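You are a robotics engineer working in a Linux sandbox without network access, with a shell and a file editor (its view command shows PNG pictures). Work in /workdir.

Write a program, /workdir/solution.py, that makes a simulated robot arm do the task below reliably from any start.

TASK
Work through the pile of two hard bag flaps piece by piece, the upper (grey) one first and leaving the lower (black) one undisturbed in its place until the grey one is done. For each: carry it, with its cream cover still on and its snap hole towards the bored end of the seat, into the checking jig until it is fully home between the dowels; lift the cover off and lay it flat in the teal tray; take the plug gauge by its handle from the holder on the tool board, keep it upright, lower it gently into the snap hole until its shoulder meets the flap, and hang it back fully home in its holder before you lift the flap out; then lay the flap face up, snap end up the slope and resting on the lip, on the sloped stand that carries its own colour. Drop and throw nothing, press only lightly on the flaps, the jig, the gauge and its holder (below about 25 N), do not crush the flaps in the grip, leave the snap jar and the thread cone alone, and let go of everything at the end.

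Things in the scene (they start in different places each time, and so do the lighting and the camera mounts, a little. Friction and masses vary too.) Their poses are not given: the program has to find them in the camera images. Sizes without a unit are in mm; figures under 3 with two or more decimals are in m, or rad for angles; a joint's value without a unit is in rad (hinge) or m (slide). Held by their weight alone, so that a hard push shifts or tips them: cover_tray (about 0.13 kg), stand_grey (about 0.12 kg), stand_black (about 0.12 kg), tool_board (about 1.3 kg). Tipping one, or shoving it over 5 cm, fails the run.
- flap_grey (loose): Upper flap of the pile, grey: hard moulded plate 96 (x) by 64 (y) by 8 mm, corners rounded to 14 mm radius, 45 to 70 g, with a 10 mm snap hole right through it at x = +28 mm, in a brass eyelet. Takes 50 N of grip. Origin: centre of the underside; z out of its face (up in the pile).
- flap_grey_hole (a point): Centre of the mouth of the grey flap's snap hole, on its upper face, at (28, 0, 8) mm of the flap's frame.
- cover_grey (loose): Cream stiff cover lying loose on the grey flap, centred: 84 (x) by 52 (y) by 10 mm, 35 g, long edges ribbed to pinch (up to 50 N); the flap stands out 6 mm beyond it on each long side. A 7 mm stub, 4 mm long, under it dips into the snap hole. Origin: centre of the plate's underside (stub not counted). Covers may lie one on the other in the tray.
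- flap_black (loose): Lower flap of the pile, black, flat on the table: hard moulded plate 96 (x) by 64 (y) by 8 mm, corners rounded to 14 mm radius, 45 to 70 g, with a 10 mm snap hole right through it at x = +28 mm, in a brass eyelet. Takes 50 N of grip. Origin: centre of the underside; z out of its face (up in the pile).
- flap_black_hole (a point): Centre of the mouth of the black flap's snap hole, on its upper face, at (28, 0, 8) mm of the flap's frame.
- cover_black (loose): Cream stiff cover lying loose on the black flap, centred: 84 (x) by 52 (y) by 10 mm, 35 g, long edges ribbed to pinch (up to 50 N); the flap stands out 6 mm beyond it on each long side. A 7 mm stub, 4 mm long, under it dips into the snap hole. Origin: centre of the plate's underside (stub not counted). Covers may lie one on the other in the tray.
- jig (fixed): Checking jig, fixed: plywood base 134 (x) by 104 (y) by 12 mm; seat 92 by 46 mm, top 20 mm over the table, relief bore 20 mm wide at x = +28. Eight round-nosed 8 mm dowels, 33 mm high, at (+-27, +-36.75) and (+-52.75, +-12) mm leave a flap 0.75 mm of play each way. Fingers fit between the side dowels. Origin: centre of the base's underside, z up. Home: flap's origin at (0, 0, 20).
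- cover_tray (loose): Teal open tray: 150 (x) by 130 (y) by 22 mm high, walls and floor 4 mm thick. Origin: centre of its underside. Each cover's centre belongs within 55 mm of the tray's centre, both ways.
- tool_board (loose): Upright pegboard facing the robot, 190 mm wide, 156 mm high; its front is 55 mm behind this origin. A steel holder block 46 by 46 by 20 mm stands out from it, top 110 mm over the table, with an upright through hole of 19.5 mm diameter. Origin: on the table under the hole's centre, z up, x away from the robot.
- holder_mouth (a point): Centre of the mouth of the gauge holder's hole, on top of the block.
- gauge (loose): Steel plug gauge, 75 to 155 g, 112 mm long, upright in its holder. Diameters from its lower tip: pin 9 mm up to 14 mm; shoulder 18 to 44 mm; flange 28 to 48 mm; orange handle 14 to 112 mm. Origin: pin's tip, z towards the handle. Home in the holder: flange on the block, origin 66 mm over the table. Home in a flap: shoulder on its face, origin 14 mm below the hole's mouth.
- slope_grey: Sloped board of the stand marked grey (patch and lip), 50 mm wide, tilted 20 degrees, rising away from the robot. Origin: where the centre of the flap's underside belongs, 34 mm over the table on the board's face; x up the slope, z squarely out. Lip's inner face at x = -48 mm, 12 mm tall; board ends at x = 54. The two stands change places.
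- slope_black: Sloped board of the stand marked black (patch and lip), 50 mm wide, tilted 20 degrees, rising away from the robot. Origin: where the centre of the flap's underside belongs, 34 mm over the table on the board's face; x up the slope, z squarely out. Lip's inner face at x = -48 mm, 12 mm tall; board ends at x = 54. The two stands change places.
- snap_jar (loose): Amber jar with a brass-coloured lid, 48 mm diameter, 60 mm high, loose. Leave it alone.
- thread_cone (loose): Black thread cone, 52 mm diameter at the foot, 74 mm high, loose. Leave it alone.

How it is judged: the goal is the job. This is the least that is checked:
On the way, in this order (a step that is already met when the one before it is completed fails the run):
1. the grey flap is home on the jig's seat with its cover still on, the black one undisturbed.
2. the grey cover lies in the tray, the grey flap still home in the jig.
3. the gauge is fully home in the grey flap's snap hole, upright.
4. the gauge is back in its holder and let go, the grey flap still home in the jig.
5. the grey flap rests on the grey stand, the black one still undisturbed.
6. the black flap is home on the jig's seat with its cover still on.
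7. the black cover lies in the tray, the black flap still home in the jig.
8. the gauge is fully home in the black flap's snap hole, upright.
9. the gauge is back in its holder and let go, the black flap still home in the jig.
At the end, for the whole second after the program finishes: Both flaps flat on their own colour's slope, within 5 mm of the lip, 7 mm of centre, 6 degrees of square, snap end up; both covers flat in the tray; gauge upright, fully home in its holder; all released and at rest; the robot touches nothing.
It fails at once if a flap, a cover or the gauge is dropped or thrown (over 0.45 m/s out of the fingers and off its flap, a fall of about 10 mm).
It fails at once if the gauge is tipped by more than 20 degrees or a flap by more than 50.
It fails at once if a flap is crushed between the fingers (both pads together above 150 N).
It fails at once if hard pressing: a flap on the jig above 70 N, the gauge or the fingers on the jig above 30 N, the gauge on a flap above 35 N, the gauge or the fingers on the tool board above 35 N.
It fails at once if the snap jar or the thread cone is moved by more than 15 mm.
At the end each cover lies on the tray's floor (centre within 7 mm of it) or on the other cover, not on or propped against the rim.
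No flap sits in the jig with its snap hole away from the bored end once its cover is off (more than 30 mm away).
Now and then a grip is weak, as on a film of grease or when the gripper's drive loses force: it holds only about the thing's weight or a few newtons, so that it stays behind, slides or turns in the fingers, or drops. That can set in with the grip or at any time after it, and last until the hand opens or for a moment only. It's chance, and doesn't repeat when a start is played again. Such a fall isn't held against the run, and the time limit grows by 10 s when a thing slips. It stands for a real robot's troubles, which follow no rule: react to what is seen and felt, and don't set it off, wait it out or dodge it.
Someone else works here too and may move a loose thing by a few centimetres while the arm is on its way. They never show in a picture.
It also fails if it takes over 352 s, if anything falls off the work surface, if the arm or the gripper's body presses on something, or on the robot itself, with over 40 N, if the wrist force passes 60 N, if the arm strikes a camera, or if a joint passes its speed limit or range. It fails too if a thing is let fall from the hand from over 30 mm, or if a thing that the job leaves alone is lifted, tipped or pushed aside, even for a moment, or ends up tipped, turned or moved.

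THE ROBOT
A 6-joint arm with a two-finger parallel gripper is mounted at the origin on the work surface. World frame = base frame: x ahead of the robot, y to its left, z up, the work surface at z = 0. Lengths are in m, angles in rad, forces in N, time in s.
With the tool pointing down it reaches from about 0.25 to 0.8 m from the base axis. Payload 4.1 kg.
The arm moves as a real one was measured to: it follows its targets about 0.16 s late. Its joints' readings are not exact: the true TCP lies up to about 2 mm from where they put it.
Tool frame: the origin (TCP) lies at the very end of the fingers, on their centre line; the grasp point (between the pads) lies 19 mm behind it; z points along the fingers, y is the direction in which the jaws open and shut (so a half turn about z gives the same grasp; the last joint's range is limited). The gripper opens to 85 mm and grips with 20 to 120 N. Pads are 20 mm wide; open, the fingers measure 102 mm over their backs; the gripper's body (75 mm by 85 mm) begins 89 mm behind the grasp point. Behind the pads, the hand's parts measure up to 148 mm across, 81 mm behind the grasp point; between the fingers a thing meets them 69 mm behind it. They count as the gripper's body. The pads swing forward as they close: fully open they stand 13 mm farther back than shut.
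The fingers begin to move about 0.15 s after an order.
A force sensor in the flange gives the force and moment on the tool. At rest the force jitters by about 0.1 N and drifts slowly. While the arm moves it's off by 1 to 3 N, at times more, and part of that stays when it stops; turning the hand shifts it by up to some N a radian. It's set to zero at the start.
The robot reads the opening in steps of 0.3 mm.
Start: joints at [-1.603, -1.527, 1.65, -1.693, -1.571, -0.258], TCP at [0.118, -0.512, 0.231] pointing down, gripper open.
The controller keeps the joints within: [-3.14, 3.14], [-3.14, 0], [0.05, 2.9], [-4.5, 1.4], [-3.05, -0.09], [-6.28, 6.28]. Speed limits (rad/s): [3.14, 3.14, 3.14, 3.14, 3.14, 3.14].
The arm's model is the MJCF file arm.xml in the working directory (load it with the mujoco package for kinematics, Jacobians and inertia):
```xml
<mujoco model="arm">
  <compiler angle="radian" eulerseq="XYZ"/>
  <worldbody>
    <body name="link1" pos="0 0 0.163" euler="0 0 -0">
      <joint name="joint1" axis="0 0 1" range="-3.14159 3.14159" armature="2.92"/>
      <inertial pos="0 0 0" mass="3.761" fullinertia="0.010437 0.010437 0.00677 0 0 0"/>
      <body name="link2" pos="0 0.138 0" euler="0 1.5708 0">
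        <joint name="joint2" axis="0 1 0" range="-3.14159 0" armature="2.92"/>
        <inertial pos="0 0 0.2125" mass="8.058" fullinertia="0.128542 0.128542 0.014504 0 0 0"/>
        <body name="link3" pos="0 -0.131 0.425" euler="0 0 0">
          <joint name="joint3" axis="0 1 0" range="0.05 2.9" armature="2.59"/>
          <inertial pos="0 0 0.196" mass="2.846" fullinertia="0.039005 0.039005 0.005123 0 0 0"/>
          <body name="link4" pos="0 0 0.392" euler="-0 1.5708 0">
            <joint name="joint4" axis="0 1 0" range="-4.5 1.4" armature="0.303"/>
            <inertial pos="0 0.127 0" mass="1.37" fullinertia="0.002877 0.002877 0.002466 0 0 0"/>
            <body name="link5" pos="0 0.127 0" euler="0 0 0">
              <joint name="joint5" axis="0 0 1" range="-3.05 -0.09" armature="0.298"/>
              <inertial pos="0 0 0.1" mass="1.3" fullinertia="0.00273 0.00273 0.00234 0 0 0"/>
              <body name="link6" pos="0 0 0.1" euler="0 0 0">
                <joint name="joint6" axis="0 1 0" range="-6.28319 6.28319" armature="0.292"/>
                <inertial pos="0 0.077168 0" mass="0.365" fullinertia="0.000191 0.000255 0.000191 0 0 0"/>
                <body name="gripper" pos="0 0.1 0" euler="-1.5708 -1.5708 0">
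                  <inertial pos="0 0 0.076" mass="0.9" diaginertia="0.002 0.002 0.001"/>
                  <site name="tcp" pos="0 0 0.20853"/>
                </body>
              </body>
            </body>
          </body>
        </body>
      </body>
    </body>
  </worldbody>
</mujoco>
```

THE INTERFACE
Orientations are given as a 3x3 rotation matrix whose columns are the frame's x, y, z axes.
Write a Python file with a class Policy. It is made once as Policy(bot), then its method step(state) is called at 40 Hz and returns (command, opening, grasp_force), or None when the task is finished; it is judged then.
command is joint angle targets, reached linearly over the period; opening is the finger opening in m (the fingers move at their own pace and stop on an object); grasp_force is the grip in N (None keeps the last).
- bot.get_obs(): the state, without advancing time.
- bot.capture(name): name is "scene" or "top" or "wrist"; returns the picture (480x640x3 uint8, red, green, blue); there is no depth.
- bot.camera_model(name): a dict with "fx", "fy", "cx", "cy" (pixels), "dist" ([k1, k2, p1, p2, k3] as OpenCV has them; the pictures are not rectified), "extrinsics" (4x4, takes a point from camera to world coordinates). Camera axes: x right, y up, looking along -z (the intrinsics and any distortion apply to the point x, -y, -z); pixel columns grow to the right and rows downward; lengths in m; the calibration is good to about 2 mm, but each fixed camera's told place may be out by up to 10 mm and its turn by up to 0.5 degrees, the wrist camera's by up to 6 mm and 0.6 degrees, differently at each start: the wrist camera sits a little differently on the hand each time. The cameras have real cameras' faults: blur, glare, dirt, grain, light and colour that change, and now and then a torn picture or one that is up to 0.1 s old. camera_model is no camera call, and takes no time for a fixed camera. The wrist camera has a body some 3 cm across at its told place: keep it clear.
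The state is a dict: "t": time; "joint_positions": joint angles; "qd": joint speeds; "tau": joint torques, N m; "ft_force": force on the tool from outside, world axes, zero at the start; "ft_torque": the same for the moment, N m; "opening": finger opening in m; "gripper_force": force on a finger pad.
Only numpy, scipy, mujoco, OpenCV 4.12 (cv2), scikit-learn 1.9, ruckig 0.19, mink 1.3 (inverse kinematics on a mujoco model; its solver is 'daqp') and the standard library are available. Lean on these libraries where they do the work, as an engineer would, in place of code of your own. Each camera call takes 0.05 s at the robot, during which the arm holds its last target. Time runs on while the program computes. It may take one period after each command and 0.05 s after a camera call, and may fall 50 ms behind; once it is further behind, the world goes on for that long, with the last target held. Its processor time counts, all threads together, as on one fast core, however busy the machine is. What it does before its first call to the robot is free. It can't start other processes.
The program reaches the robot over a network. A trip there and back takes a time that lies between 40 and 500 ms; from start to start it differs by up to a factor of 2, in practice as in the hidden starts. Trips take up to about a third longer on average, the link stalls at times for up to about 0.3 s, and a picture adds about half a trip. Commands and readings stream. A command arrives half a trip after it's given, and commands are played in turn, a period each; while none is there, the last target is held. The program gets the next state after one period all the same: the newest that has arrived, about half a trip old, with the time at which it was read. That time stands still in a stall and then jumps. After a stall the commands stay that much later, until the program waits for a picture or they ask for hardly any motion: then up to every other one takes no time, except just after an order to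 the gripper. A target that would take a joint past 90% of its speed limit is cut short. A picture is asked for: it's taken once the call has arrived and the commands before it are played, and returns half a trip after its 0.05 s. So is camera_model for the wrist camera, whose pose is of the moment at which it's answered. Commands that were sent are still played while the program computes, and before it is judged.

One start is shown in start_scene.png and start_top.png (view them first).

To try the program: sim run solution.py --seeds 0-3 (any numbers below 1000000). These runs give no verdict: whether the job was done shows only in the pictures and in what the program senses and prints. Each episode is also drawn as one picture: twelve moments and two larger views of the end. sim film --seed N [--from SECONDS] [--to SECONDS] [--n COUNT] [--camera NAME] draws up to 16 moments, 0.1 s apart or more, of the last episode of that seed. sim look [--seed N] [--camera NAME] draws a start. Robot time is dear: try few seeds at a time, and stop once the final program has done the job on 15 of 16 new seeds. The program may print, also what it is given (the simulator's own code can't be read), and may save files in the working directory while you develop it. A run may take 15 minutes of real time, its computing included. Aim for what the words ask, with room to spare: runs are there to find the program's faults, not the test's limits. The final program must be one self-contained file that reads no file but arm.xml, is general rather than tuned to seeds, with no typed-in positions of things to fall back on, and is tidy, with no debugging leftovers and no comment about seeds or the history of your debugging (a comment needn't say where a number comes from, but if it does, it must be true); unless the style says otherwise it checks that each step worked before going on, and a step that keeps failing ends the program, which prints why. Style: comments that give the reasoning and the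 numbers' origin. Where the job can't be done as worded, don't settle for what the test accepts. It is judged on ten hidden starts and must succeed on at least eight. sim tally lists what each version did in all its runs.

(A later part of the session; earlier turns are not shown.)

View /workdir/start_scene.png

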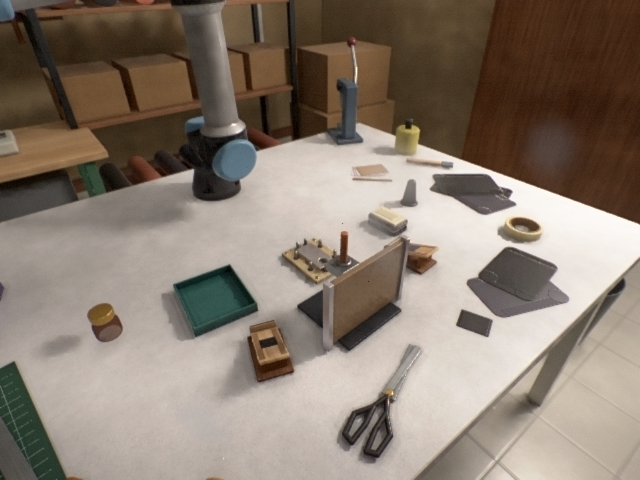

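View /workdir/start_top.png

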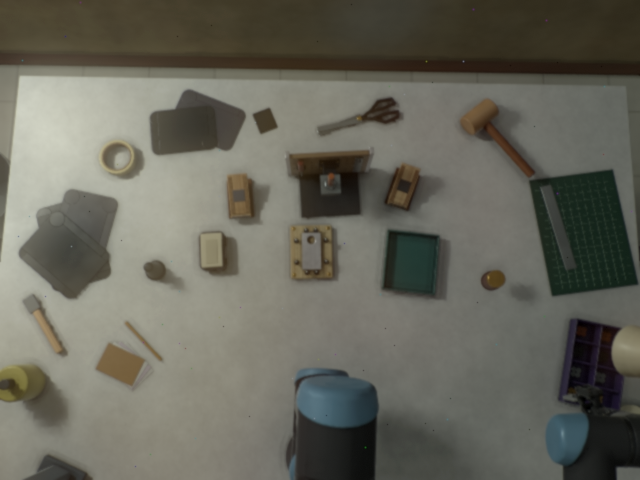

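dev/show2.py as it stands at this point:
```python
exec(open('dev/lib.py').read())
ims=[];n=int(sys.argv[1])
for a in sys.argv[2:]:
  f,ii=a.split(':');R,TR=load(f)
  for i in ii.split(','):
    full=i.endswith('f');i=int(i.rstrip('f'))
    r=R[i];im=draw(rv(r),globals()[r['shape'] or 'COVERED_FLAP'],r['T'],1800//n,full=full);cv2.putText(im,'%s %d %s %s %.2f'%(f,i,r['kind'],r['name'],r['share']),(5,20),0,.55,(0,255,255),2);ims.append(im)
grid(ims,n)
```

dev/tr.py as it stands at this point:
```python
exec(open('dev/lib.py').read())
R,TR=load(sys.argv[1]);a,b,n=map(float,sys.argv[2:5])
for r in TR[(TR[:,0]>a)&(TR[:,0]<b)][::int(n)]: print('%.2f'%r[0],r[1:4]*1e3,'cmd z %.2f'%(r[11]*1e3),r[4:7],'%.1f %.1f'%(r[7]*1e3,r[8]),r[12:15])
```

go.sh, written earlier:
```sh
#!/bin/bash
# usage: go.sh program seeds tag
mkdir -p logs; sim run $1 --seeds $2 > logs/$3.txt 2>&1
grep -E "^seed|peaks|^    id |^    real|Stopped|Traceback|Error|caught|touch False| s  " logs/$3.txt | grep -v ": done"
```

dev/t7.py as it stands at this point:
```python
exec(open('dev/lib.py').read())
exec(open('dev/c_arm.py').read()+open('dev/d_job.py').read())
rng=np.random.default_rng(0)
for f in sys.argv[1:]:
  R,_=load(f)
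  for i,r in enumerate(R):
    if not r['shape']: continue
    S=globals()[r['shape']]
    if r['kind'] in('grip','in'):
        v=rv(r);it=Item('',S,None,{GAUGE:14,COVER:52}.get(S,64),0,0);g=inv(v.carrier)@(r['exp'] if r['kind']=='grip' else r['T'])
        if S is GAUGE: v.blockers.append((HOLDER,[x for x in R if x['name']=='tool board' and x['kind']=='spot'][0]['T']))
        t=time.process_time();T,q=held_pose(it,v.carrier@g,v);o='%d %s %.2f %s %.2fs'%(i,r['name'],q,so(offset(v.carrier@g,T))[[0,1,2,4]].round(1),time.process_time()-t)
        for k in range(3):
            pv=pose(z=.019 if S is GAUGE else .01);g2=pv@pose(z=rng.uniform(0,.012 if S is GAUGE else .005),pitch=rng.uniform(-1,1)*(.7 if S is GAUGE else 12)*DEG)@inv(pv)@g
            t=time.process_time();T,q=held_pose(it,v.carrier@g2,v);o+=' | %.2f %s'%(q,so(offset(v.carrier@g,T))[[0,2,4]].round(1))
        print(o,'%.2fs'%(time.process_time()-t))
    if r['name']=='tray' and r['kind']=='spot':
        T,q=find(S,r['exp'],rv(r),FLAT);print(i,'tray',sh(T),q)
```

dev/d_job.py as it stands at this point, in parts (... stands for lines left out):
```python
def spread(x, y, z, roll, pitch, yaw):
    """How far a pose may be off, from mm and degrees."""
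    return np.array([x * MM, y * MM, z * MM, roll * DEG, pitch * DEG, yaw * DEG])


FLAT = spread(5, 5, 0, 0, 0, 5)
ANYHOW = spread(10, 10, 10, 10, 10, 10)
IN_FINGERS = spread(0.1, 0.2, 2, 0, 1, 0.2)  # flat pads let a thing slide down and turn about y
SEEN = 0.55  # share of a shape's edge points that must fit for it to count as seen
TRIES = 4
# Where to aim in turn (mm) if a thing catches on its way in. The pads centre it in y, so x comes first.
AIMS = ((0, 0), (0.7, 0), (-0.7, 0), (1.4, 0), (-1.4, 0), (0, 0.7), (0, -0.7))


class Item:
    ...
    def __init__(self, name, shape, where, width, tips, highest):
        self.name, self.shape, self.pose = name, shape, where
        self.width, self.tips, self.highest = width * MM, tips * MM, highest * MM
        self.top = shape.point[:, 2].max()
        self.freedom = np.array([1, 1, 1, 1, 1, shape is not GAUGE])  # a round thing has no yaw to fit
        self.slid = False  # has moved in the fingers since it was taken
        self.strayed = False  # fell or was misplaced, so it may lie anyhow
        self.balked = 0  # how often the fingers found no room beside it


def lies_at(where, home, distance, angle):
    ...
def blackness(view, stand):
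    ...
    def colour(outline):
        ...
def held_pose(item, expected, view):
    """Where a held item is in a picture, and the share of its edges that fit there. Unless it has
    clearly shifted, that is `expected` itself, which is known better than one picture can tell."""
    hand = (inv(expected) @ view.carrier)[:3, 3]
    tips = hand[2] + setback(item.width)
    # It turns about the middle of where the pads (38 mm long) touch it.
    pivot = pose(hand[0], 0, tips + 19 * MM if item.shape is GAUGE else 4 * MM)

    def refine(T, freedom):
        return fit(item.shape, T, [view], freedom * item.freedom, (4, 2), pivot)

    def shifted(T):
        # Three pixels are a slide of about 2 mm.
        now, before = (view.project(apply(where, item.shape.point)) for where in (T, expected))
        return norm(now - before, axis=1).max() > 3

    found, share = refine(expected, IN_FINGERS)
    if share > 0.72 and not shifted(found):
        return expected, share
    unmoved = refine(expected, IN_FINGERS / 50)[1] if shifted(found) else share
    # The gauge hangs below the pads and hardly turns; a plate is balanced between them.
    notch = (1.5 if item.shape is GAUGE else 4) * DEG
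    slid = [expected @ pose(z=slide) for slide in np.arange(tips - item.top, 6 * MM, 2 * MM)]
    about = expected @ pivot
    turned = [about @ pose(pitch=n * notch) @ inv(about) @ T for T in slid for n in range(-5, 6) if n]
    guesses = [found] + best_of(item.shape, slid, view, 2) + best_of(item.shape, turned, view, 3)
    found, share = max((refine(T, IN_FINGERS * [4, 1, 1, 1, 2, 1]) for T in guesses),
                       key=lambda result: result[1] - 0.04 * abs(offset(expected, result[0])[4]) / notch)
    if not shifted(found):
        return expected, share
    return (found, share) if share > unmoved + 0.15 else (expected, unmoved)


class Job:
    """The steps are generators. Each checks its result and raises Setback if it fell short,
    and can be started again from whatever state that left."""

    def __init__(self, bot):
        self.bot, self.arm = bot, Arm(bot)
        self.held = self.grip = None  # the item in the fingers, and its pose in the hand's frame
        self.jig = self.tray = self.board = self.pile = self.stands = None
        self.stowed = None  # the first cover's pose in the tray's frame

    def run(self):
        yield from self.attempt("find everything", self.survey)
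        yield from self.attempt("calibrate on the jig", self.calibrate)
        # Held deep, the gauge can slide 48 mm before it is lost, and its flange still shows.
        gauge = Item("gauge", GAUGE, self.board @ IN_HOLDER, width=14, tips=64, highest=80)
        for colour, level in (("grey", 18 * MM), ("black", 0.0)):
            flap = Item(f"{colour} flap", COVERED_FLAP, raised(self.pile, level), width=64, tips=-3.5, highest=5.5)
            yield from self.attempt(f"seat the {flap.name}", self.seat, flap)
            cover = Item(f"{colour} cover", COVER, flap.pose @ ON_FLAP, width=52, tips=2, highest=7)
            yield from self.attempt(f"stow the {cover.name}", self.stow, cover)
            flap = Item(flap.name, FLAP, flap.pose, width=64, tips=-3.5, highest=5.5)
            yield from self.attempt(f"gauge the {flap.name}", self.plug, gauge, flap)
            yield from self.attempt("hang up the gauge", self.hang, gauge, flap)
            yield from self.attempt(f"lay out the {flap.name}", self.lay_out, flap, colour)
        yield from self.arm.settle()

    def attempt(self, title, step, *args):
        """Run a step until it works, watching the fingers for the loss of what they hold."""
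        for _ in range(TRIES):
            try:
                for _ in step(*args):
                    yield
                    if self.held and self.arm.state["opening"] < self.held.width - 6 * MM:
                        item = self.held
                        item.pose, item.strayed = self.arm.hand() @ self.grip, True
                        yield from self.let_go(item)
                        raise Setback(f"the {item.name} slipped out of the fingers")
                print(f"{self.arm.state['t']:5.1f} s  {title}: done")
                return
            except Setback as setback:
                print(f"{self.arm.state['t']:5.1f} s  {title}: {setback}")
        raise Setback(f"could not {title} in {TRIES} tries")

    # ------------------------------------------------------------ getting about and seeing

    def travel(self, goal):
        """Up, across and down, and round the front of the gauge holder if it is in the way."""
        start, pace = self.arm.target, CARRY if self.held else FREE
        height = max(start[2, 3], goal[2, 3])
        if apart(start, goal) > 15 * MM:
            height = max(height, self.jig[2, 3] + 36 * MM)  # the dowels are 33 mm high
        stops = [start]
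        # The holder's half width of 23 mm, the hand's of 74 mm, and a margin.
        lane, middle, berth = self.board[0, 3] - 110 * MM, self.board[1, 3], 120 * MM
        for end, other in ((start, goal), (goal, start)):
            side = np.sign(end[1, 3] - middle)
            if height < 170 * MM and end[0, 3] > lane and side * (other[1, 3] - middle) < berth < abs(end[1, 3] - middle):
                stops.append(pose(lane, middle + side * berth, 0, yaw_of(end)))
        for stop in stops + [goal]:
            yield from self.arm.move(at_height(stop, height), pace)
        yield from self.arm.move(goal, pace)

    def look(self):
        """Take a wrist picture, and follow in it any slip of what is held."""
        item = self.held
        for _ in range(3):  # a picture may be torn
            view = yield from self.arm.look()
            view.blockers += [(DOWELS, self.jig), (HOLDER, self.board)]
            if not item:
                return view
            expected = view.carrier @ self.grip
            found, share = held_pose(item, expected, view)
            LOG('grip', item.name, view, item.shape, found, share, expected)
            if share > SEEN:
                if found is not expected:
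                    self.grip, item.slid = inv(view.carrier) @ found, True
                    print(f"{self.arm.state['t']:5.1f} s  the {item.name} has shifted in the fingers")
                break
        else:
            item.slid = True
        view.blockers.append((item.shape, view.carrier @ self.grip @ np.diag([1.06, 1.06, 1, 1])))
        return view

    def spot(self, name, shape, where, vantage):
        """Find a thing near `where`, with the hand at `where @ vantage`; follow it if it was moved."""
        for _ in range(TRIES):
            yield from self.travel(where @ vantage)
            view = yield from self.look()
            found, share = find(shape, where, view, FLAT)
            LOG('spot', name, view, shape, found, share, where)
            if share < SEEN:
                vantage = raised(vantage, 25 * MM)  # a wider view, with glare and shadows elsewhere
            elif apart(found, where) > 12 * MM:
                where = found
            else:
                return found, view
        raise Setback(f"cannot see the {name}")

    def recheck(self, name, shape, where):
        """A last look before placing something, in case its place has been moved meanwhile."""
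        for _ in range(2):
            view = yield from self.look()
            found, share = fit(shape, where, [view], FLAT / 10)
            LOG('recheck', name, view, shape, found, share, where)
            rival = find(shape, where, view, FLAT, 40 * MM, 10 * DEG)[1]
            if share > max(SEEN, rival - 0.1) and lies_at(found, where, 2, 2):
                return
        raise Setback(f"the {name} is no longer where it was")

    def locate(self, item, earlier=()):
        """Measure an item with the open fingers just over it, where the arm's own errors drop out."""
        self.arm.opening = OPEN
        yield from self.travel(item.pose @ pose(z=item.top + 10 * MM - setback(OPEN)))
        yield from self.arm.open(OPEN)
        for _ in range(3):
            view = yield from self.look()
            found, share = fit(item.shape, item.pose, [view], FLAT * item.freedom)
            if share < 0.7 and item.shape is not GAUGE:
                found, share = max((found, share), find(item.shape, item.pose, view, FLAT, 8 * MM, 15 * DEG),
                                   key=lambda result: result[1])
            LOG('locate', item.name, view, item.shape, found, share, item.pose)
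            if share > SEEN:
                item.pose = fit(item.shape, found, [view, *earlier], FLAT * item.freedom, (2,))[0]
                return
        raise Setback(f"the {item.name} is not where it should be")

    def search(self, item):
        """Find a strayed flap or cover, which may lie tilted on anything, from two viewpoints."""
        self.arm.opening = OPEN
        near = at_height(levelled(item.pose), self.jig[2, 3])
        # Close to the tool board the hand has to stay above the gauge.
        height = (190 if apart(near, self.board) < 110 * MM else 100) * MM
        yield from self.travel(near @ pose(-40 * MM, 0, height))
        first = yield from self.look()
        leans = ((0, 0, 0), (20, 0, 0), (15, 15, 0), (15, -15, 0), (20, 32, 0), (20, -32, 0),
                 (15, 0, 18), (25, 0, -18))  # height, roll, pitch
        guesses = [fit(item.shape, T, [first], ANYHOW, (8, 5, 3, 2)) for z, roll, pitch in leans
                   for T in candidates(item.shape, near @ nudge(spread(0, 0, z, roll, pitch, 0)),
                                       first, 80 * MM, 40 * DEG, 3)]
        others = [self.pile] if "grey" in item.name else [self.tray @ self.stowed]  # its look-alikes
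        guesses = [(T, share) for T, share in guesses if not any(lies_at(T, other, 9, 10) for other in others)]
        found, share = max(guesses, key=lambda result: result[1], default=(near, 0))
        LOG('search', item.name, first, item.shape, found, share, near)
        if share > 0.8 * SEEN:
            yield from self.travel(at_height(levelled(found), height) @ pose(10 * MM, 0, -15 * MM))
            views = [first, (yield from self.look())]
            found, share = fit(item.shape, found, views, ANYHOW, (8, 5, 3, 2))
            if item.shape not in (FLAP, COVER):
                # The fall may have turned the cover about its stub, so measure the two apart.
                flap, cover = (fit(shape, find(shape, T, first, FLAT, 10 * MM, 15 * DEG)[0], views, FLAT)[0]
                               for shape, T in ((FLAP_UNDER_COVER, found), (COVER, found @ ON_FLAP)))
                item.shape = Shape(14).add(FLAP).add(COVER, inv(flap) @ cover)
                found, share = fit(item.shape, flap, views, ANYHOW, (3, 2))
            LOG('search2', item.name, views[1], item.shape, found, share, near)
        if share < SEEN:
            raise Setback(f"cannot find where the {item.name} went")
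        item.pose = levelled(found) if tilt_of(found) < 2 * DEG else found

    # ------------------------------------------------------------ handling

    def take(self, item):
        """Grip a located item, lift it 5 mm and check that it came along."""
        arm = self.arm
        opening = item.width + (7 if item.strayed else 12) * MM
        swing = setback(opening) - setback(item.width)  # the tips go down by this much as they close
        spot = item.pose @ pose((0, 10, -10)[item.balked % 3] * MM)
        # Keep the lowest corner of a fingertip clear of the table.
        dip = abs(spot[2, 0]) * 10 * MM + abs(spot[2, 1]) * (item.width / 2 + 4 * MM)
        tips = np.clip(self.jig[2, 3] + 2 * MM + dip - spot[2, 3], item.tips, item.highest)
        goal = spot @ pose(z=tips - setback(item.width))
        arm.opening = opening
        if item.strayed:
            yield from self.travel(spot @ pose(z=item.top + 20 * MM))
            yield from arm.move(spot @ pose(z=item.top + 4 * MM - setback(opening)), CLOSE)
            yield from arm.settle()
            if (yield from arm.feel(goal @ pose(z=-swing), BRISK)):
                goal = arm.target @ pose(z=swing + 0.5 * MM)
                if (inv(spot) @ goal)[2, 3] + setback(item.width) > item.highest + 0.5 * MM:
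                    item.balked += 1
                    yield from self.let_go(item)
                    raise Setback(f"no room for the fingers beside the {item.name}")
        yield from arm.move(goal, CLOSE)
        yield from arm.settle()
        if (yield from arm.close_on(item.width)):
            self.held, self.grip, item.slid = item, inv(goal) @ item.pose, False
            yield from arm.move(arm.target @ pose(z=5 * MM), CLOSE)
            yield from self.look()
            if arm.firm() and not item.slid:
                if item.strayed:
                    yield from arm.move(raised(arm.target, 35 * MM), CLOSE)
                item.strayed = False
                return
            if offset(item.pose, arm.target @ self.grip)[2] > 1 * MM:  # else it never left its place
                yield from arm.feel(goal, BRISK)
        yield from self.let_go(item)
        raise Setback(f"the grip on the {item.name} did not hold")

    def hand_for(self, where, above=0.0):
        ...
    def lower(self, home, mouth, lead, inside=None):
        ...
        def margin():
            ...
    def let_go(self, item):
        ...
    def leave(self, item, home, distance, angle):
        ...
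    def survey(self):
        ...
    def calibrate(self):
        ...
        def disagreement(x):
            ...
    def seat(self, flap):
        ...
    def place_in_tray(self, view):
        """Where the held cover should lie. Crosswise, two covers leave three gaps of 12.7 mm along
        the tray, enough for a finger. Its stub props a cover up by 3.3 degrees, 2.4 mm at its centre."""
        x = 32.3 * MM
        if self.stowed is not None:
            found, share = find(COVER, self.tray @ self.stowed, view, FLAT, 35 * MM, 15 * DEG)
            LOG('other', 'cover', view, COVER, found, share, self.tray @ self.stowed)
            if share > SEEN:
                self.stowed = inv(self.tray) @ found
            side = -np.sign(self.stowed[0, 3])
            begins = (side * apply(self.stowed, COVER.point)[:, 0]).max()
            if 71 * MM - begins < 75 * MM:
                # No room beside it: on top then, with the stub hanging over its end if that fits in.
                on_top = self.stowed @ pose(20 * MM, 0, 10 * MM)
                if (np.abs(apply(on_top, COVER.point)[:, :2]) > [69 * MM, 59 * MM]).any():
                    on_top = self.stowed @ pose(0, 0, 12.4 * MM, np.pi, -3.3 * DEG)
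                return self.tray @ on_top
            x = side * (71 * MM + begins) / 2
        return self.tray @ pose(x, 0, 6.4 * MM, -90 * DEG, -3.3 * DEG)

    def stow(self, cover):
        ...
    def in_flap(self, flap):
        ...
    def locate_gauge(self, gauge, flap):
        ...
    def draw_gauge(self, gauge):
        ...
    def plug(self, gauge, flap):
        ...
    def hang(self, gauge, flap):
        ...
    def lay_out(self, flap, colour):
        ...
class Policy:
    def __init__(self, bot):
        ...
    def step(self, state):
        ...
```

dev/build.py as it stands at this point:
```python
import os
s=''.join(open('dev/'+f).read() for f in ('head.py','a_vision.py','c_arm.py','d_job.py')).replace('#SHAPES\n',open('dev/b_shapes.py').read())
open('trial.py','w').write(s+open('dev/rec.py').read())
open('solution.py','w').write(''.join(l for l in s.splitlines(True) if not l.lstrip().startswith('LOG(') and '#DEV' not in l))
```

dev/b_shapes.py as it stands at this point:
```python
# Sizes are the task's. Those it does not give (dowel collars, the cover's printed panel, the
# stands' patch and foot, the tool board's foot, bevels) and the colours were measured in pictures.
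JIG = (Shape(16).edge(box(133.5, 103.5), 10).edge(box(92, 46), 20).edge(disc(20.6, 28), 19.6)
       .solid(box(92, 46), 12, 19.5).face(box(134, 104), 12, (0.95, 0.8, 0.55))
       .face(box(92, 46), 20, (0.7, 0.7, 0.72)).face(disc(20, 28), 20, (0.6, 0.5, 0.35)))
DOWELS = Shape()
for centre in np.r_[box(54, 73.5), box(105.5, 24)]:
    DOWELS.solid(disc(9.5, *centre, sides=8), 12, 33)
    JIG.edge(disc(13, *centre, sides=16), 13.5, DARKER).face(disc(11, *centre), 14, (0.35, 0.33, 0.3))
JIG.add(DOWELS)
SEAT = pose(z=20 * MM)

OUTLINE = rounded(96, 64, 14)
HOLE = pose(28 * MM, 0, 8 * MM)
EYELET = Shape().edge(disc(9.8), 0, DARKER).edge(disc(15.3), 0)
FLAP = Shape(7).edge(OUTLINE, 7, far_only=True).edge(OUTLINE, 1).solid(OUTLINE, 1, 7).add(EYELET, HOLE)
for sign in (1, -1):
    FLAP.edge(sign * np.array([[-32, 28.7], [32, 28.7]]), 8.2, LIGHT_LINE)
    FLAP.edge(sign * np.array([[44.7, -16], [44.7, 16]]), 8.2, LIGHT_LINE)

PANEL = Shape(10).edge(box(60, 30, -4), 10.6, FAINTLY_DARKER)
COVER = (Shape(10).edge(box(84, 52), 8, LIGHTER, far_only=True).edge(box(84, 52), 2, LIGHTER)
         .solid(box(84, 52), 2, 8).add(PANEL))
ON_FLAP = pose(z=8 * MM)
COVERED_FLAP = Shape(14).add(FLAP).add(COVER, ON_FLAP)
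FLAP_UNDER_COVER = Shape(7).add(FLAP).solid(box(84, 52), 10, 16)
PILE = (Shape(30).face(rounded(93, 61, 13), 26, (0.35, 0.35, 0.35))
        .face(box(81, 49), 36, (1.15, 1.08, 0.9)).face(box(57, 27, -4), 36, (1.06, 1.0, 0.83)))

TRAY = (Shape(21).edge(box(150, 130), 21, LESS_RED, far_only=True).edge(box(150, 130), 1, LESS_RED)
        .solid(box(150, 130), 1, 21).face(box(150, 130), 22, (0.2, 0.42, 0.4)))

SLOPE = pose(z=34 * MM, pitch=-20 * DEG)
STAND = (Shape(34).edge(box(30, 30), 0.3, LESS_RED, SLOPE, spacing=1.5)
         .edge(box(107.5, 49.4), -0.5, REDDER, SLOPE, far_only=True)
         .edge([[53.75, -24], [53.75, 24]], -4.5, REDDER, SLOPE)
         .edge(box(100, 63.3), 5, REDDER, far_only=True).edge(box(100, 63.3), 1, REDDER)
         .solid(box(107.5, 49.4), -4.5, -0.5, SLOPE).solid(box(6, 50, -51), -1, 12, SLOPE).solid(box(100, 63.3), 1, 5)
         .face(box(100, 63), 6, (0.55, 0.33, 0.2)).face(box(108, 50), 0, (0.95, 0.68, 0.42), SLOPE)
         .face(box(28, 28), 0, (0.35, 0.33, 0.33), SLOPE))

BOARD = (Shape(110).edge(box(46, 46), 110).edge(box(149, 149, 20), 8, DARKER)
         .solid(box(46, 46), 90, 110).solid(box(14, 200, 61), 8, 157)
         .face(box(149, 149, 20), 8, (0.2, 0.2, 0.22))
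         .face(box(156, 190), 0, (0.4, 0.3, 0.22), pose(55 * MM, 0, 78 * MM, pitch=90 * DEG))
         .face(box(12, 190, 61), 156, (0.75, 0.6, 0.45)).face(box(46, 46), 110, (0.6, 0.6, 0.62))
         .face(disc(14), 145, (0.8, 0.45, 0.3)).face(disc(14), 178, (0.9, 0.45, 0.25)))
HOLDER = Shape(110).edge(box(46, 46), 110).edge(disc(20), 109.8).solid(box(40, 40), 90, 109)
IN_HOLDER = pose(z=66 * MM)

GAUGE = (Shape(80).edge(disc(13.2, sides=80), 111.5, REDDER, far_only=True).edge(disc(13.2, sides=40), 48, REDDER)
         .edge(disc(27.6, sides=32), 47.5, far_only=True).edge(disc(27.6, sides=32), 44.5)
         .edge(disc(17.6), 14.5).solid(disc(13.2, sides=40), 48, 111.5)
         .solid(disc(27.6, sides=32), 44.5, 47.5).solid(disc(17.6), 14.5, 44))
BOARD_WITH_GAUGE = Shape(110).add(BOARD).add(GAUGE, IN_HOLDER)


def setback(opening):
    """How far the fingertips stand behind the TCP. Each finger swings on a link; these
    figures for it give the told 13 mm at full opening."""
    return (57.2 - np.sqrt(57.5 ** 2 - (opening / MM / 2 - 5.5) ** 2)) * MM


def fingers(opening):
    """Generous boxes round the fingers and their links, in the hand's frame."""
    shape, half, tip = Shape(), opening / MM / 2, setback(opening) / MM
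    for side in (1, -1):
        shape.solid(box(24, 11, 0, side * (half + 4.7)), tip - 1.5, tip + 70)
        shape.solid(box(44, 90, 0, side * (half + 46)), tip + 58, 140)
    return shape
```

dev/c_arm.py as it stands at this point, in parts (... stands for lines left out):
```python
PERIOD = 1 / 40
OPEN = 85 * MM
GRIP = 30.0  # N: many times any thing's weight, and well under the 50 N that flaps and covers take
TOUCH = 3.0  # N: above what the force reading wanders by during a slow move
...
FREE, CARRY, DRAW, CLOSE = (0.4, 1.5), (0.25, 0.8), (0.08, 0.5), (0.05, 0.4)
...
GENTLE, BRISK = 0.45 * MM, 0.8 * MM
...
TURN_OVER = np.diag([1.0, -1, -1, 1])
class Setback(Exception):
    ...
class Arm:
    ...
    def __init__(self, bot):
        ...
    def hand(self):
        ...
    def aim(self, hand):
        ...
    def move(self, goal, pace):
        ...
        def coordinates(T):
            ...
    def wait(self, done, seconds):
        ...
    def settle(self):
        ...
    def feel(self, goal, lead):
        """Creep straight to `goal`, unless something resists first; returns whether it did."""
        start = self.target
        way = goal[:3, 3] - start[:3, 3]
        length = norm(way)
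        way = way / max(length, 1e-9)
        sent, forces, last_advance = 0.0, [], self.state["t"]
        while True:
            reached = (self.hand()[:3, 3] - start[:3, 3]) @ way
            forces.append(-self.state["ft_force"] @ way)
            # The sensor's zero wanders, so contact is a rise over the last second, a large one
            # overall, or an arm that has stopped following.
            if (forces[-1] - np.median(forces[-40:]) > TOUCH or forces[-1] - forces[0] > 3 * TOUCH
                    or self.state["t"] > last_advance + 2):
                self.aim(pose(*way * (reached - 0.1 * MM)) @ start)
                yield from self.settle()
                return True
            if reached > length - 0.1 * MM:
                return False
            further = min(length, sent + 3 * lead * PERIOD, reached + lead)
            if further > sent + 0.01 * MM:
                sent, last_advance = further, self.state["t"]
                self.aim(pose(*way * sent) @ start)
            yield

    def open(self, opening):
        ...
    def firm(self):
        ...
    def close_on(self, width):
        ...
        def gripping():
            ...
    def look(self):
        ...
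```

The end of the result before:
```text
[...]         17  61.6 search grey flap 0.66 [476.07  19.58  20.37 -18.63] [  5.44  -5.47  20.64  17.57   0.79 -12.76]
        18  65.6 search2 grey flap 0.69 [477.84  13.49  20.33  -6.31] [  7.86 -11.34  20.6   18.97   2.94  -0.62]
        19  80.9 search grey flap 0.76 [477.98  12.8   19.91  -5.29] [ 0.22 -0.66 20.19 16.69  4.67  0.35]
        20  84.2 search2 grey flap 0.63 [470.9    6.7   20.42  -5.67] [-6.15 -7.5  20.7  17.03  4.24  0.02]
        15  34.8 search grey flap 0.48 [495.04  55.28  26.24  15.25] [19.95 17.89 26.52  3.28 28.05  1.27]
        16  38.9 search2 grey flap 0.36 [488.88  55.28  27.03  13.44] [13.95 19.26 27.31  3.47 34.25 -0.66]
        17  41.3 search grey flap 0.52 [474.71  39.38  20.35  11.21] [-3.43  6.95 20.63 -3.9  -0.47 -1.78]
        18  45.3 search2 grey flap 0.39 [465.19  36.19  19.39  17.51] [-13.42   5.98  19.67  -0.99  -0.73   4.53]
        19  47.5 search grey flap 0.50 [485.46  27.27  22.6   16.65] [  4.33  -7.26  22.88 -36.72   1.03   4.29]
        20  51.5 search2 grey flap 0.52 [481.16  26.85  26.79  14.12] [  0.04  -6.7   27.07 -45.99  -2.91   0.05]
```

```bash
cd /workdir; python dev/show2.py 4 219820:15,16,23,50 247320:15,16,18,20 221696:15f,16,17,20; sim film --seed 2 --from 38.6 --to 39.45 --n 8 --camera wrist; sim film --seed 3 --from 50 --to 60 --n 8 --camera wrist; python dev/tr.py 247320 39 60 25;  grep -A60 "^seed 1:" logs/b.txt | grep -E "done|touch|INJ|grip"
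```

View /workdir/pics/m.png

```text
picture: /workdir/pics/part_1_2.png
picture: /workdir/pics/part_2_3.png
39.24 [481.123  19.373  84.999] cmd z 85.00 [-1.293 -1.363 -0.284] 85.1 0.0 [-0.016  0.023 -0.022]
39.87 [474.215  17.689  84.503] cmd z 84.75 [-2.137  0.167 -0.995] 71.1 0.0 [-0.236  0.049  0.007]
40.50 [468.585  15.985  66.222] cmd z 55.84 [-0.991 -0.554 -0.646] 71.1 0.0 [-0.439  0.136 -0.001]
41.10 [470.009  20.831  44.465] cmd z 40.01 [-1.489 -0.099 -0.243] 71.1 0.0 [-0.416  0.131 -0.011]
41.75 [470.276  21.995  40.017] cmd z 39.49 [-0.799 -0.303 -0.783] 71.1 0.0 [-0.414  0.133  0.006]
42.38 [470.356  22.282  38.894] cmd z 38.13 [-1.102 -0.194 -0.631] 71.1 0.0 [-0.426  0.154  0.003]
43.00 [470.506  22.559  37.629] cmd z 36.86 [-1.723 -0.643  0.657] 71.1 0.9 [-0.528  0.231  0.011]
43.62 [470.65   22.782  36.542] cmd z 35.79 [-1.499 -1.152  1.47 ] 71.1 1.0 [-0.618  0.175 -0.001]
44.25 [470.688  23.107  35.361] cmd z 34.62 [-2.03  -0.508  0.999] 71.1 0.7 [-0.593  0.186  0.01 ]
44.87 [470.745  23.429  34.18 ] cmd z 33.42 [-1.824 -0.687  0.441] 71.1 0.6 [-0.578  0.183  0.019]
45.49 [470.812  23.763  32.928] cmd z 32.17 [-1.587 -0.266  0.047] 71.1 0.4 [-0.554  0.174 -0.   ]
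46.11 [470.887  24.095  31.671] cmd z 30.91 [-1.625 -0.591 -0.422] 71.1 0.3 [-0.534  0.172 -0.017]
46.74 [471.     24.396  30.372] cmd z 29.62 [-1.316 -1.196  0.743] 71.1 0.6 [-0.638  0.169 -0.028]
47.38 [471.111  24.641  29.168] cmd z 28.43 [-1.739 -2.062  0.804] 71.1 1.0 [-0.756  0.233 -0.005]
48.00 [471.089  25.095  27.853] cmd z 27.15 [-1.5   -0.841 -0.048] 71.1 0.3 [-0.525  0.277  0.018]
48.62 [471.175  25.447  26.591] cmd z 25.82 [-1.958  0.158  0.349] 71.1 0.3 [-0.425  0.29   0.031]
49.25 [471.44   25.817  25.436] cmd z 24.64 [-0.971 -0.28   1.9  ] 71.1 1.2 [-0.152  0.083 -0.019]
49.88 [471.49   26.152  24.221] cmd z 23.43 [-1.206 -0.019  2.041] 71.1 1.0 [-0.081  0.114  0.   ]
50.50 [471.625  26.516  23.089] cmd z 22.30 [-1.041  0.598  2.624] 71.1 1.4 [0.18  0.055 0.01 ]
51.12 [471.753  26.908  22.064] cmd z 21.21 [-1.157  1.574  3.763] 71.1 2.2 [0.543 0.08  0.034]
51.75 [471.868  27.37   21.021] cmd z 20.12 [-1.277  3.456  4.244] 71.1 3.0 [1.117 0.045 0.074]
52.37 [471.953  27.909  19.932] cmd z 18.97 [-1.38   5.723  4.795] 71.1 4.1 [1.808 0.048 0.127]
52.98 [472.024  28.407  18.818] cmd z 17.80 [-1.348  6.877  6.187] 71.1 5.1 [2.361 0.037 0.171]
53.62 [472.102  28.542  18.132] cmd z 18.11 [-1.773  7.034  5.755] 71.1 7.0 [2.303 0.058 0.186]
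54.23 [472.062  28.484  18.401] cmd z 18.11 [-0.325  6.672  3.936] 71.1 6.0 [ 2.167 -0.261  0.053]
54.87 [472.041  28.467  18.487] cmd z 20.51 [-0.645  6.655  3.812] 71.1 5.7 [ 2.16  -0.265  0.025]
55.50 [471.921  27.443  20.792] cmd z 20.51 [-0.755  3.468  3.89 ] 71.1 2.8 [ 1.084 -0.129 -0.015]
56.12 [471.916  27.435  20.79 ] cmd z 20.51 [-0.652  3.379  3.92 ] 71.1 2.8 [ 1.074 -0.122 -0.022]
56.75 [472.33   27.254  21.542] cmd z 20.51 [-9.027  1.045 24.596] 66.5 30.1 [2.467 2.07  0.046]
57.38 [472.33   27.254  21.542] cmd z 20.51 [-8.984  1.042 24.349] 66.5 30.1 [2.464 2.079 0.035]
58.00 [472.331  27.258  21.543] cmd z 20.51 [-8.838  0.896 24.652] 66.5 30.1 [2.477 2.057 0.033]
58.55 [472.288  27.385  21.269] cmd z 28.34 [-3.191  2.813 14.262] 68.1 14.0 [1.944 0.546 0.023]
59.23 [470.123  20.556  45.353] cmd z 49.58 [-1.236 -0.312 -0.006] 68.1 0.0 [-0.422  0.135  0.015]
59.85 [469.612  19.522  49.583] cmd z 64.07 [-1.43  -0.541 -0.002] 68.1 0.0 [-0.433  0.132 -0.004]
      2.1 s  find everything: done
     22.3 s  calibrate on the jig: done
        14  29.4 grip grey flap 0.81 [464.88 278.06  22.65  18.14] [-0. -0.  0. -0.  0. -0.]
    31.0 s  INJECT seat 130
        17  54.6 grip grey flap 0.86 [474.24  93.18   7.73  -0.54] [ 0.  0.  0.  0. -0. -0.]
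        18  57.6 grip grey flap 0.89 [479.5  -10.67  45.66 -10.34] [ 0.  0.  0. -0. -0.  0.]
          touch True [ 0.22 -0.    4.2  -0.   -0.05  0.  ]
     76.3 s  seat the grey flap: done
        21  80.3 grip grey cover 0.93 [479.63 -14.64  32.71 -14.36] [-0.  0.  0. -0. -0.  0.]
    81.8 s  INJECT stow -110
        24  99.6 grip grey cover 0.80 [ 468.08 -144.57    6.03  -50.42] [ 0.  0. -0. -0. -0.  0.]
        25 103.0 grip grey cover 0.63 [ 456.72 -250.79   60.27  -83.  ] [-0.  0. -0. -0.  0.  0.]
        27 105.3 grip grey cover 0.70 [ 492.41 -259.85   34.06  -81.28] [ 0. -0.  0.  0. -0. -0.]
          touch True [ 0.31  0.22  3.13  0.04 -0.05 -0.  ]
    123.9 s  stow the grey cover: done
        34 134.0 grip gauge 0.86 [618.35   0.58  70.63   8.11] [ 0.  0.  0. -0. -0. -0.]
        35 135.8 grip gauge 0.87 [618.35   0.58 115.63   8.11] [-0.  0.  0. -0.  0.  0.]
        36 138.2 grip gauge 0.86 [507.74 -15.48  73.66   8.11] [ 0.  0.  0. -0.  0.  0.]
        37 139.9 grip gauge 0.90 [507.74 -15.48  32.65   8.11] [ 0. -0.  0.  0.  0.  0.]
        38 144.8 grip gauge 0.92 [507.73 -15.48  25.15   8.11] [ 0.  0.  0.  0.  0. -0.]
          touch True [ 0.   -0.01  0.08 -0.   -0.    0.  ]
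        39 148.6 grip gauge 0.81 [507.78 -15.5   13.82   8.11] [0. 0. 0. 0. 0. 0.]
    148.9 s  gauge the grey flap: done
        40 151.6 grip gauge 0.89 [569.06  -6.27 117.64   8.11] [-0.  0.  0. -0.  0. -0.]
```

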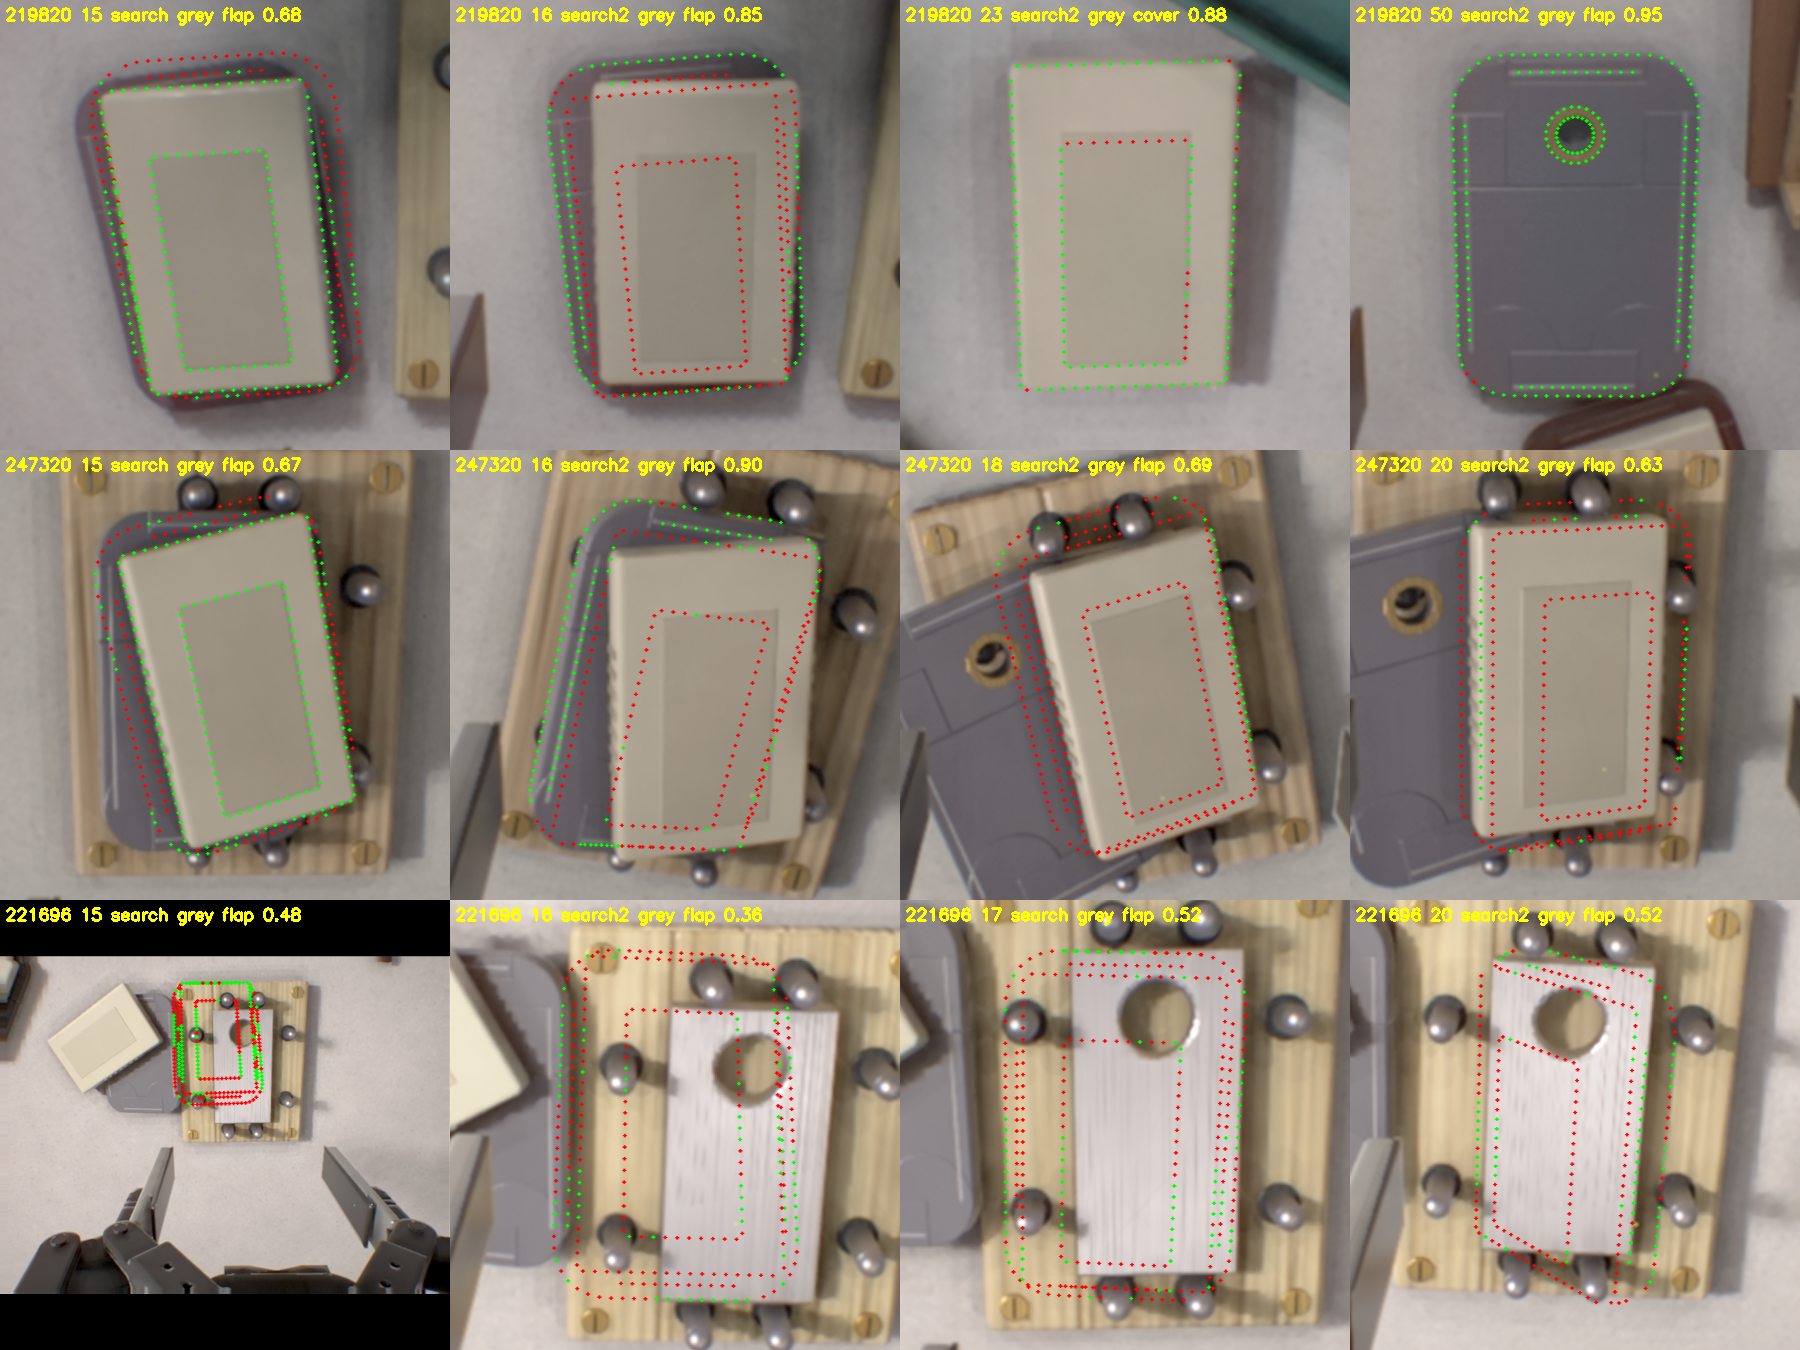

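```bash
cd /workdir; python - <<'E'
exec(open('dev/ed.py').read())
s=open('dev/d_job.py').read()
a=s.index('        leans = (');b=s.index('    # ------------------------------------------------------------ handling')
s=s[:a]+'''        # A fall shifts a cover on its flap, so find the cover first, and then the flap under it.
        shape = COVER if item.cover is not None else item.shape
        leans = ((2, 0, 0), (12, 0, 0), (26, 0, 0), (18, 15, 0), (18, -15, 0), (22, 32, 0), (22, -32, 0),
                 (18, 0, 18), (28, 0, -18))  # height, roll, pitch
        guesses = [fit(shape, T, [first], ANYHOW, (8, 5, 3, 2)) for z, roll, pitch in leans
                   for T in candidates(shape, near @ nudge(spread(0, 0, z, roll, pitch, 0)),
                                       first, 100 * MM, 50 * DEG, 3)]
        other_cover = self.pile @ ON_FLAP if self.stowed is None else self.tray @ self.stowed
        found, share = max((guess for guess in guesses if not lies_at(guess[0], other_cover, 9, 10)),
                           key=lambda result: result[1], default=(near, 0))
        LOG('search', item.name, first, shape, found, share, near)
        if share < SEEN:
            raise Setback(f"cannot find where the {item.name} went")
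        yield from self.travel(at_height(levelled(found), height) @ pose(10 * MM, 0, -15 * MM))
        views = [first, (yield from self.look())]

        def refine(shape, T):
            # Lying plainly on the table is likelier than any slight lean that fits no better.
            rest = at_height(levelled(T), self.jig[2, 3]) @ (ON_STUB if shape is COVER else np.eye(4))
            lying, leaning = fit(shape, rest, views, FLAT), fit(shape, T, views, ANYHOW, (8, 5, 3, 2))
            T, share = lying if lying[1] > leaning[1] - 0.05 else leaning
            LOG('search2', item.name, views[1], shape, T, share, near)
            if share < SEEN + 0.1:  # with all six coordinates free, chance fits more
                raise Setback(f"cannot make out how the {item.name} lies")
            return levelled(T) if tilt_of(T) < 2 * DEG else T

        found = refine(shape, found)
        if item.cover is not None:
            cover = found
            under = [cover @ inv(ON_FLAP), cover @ inv(ON_FLAP @ ON_STUB)]  # stub in the hole, or out of it
            for view in views:
                view.blockers.append((COVER, cover @ AMPLY))
            found = refine(FLAP, max((find(FLAP, T, first, FLAT, 12 * MM, 15 * DEG) for T in under),
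                                     key=lambda result: result[1])[0])
            item.cover = inv(found) @ cover
            if abs(item.cover[1, 3]) > 8 * MM:  # the closing fingers push a lesser overhang back
                raise Setback(f"the cover has come off the {item.name}")
            item.shape = Shape(14).add(FLAP).add(COVER, item.cover)
        item.pose = found

'''+s[b:]
open('dev/d_job.py','w').write(s)
sub('d_job.py',"TRIES = 4","TRIES = 5",
"        self.slid = False  #","        self.cover = ON_FLAP if shape is COVERED_FLAP else None  # pose of the cover riding on it\n        self.slid = False  #",
"COVER, flap.pose @ ON_FLAP,","COVER, flap.pose @ flap.cover,",
"np.diag([1.06, 1.06, 1, 1])))","AMPLY))",
"SEEN = 0.55","AMPLY = np.diag([1.06, 1.06, 1, 1])  # enlarges a blocker, so that its own outline is masked too\nSEEN = 0.55",
"self.tray @ pose(x, 0, 6.4 * MM, -90 * DEG, -3.3 * DEG)","self.tray @ pose(x, 0, 4 * MM, -90 * DEG) @ ON_STUB",
"pose(0, 0, 12.4 * MM, np.pi, -3.3 * DEG)","pose(0, 0, 10 * MM, np.pi) @ ON_STUB",
" Its stub props a cover up by 3.3 degrees, 2.4 mm at its centre.","",
"""        raise Setback(f"the {item.name} is not where""","""        item.strayed = True
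        raise Setback(f"the {item.name} is not where""",
"""        for _ in range(TRIES):
            yield from self.travel(where""","""        for _ in range(4):
            yield from self.travel(where""",
"(7 if item.strayed else 12)","(8 if item.strayed else 12)")
sub('b_shapes.py',"FLAP_UNDER_COVER = Shape(7).add(FLAP).solid(box(84, 52), 10, 16)\n","",
"ON_FLAP = pose(z=8 * MM)\n","ON_FLAP = pose(z=8 * MM)\nON_STUB = pose(z=2.4 * MM, pitch=-3.3 * DEG)  # on a flat surface: propped 4 mm, 70 mm from its end\n")
sub('c_arm.py',"""forces.append(-self.state["ft_force"] @ way)""","""forces.append(np.array(self.state["ft_force"]))
            rise = (np.median(forces[-40:], axis=0) - forces[-1]) @ way""",
"""forces[-1] - np.median(forces[-40:]) > TOUCH or forces[-1] - forces[0] > 3 * TOUCH
                    or self.state["t"] > last_advance + 2):""","""rise > TOUCH or norm(forces[-1] - forces[0]) > 3 * TOUCH
                    or self.state["t"] > last_advance + 2):""","a large one\n            # overall,","a large change\n            # in any direction,")
sub('inj.py',"PLAN={","PLAN={219820:[('seat0',40),('stow',-215),('plug',0),('lay',-1)],234756:[('stow',-165),('hang',0),('lay',110)]};OLD={","hit={","hit={'seat0':lambda:j.title.startswith('seat') and abs(y)<2 and G[2,3]<d*MM,")
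E
python dev/build.py; cat trial.py dev/inj.py > inject.py; (dev/go.sh inject.py 1-2 c; grep search logs/c.txt) > logs/c.out & sleep 3; dev/go.sh trial.py 7-8 d; wait; cat logs/c.out
```

```text
seed 7: ran (229.5 s, 7.12 s of it while the program computed)
  peaks (forces smoothed over 0.04 s; joint_speed as a share of its limit): {'wrist_N': 10.62, 'joint_speed': 0.61}
    id 215611
    real 679
seed 8: ran (236.16 s, 8.77 s of it while the program computed)
  peaks (forces smoothed over 0.04 s; joint_speed as a share of its limit): {'wrist_N': 12.32, 'joint_speed': 0.64}; upsets: ['cover_tray was moved 16 mm at 57.4 s']
    id 253761
     32.0 s  seat the grey flap: the grip on the grey flap did not hold
    real 700
seed 7 drawn, picture: /workdir/pics/film_30_7.png
seed 8 drawn, picture: /workdir/pics/film_30_8.png
seed 1: ran (160.11 s, 11.5 s of it while the program computed)
  peaks (forces smoothed over 0.04 s; joint_speed as a share of its limit): {'wrist_N': 11.71, 'joint_speed': 0.63}
    id 219820
    33.0 s  INJECT seat0 40
     35.4 s  seat the grey flap: the grey flap slipped out of the fingers
    47.5 s  INJECT stow -215
     49.8 s  stow the grey cover: the grey cover slipped out of the fingers
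    71.4 s  INJECT plug 0
          caught [ 0.03 -0.02 16.21 -0.   -0.   -0.  ]
     73.5 s  the gauge has shifted in the fingers
    122.7 s  INJECT lay -1
    125.0 s  lay out the grey flap: the grey flap slipped out of the fingers
    Stopped: test over
    real 495
seed 2: ran (180.7 s, 11.02 s of it while the program computed)
  peaks (forces smoothed over 0.04 s; joint_speed as a share of its limit): {'wrist_N': 22.2, 'joint_speed': 0.61}; upsets: ['cover_tray was moved 19 mm at 47.9 s']
    id 234756
    48.4 s  INJECT stow -165
     50.6 s  stow the grey cover: the grey cover slipped out of the fingers
    120.2 s  INJECT hang 0
          caught [ 0.03  0.01 32.59  0.   -0.01  0.  ]
    124.7 s  the gauge has shifted in the fingers
    147.7 s  INJECT lay 110
    150.2 s  lay out the grey flap: the grey flap slipped out of the fingers
    Stopped: test over
    real 570
seed 1 drawn, picture: /workdir/pics/film_28_1.png
seed 2 drawn, picture: /workdir/pics/film_28_2.png
        16  37.1 search grey flap 0.98 [477.92 -10.41  28.07 -10.16] [-1.66 -0.02 28.33  1.16 -1.04  0.18]
        17  40.6 search2 grey flap 0.98 [477.93 -10.44  28.27 -10.16] [-1.65 -0.05 28.54  0.94 -0.69  0.17]
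        18  40.6 search2 grey flap 0.92 [479.57 -10.36  21.38 -10.34] [-0.05  0.32 21.65  0.65  0.17 -0.01]
        21  51.3 search grey cover 0.81 [ 459.13 -247.76    5.11  -81.58] [-2.39  2.69  5.38  6.41 -5.59  1.61]
        22  54.7 search2 grey cover 0.75 [ 458.13 -247.57    2.11  -81.5 ] [-2.7   1.72  2.38  0.04 -3.3   1.38]
        49 126.9 search grey flap 0.92 [581.21 223.51  29.75  -0.25] [-39.23  -0.87  30.02  -0.23  -5.91  -0.71]
        50 130.6 search2 grey flap 0.86 [581.75 223.53  29.84  -0.18] [-38.68  -0.85  30.11   0.1   -7.55  -0.62]
        19  52.1 search grey cover 0.94 [ 473.71 -174.02   13.99  -73.63] [-52.1    1.08  14.26   2.8  -20.88  16.33]
        20  55.6 search2 grey cover 0.90 [ 473.66 -174.25   14.57  -73.76] [-51.87   1.03  14.85   2.95 -20.99  16.23]
        49 151.7 search grey flap 0.94 [ 537.3  -129.92   -0.62   15.12] [-34.15  92.48  -0.34   0.21   0.74   1.12]
        50 155.5 search2 grey flap 0.96 [ 537.5  -130.04   -0.28   14.79] [-33.99  92.32   0.     0.     0.     0.8 ]
```

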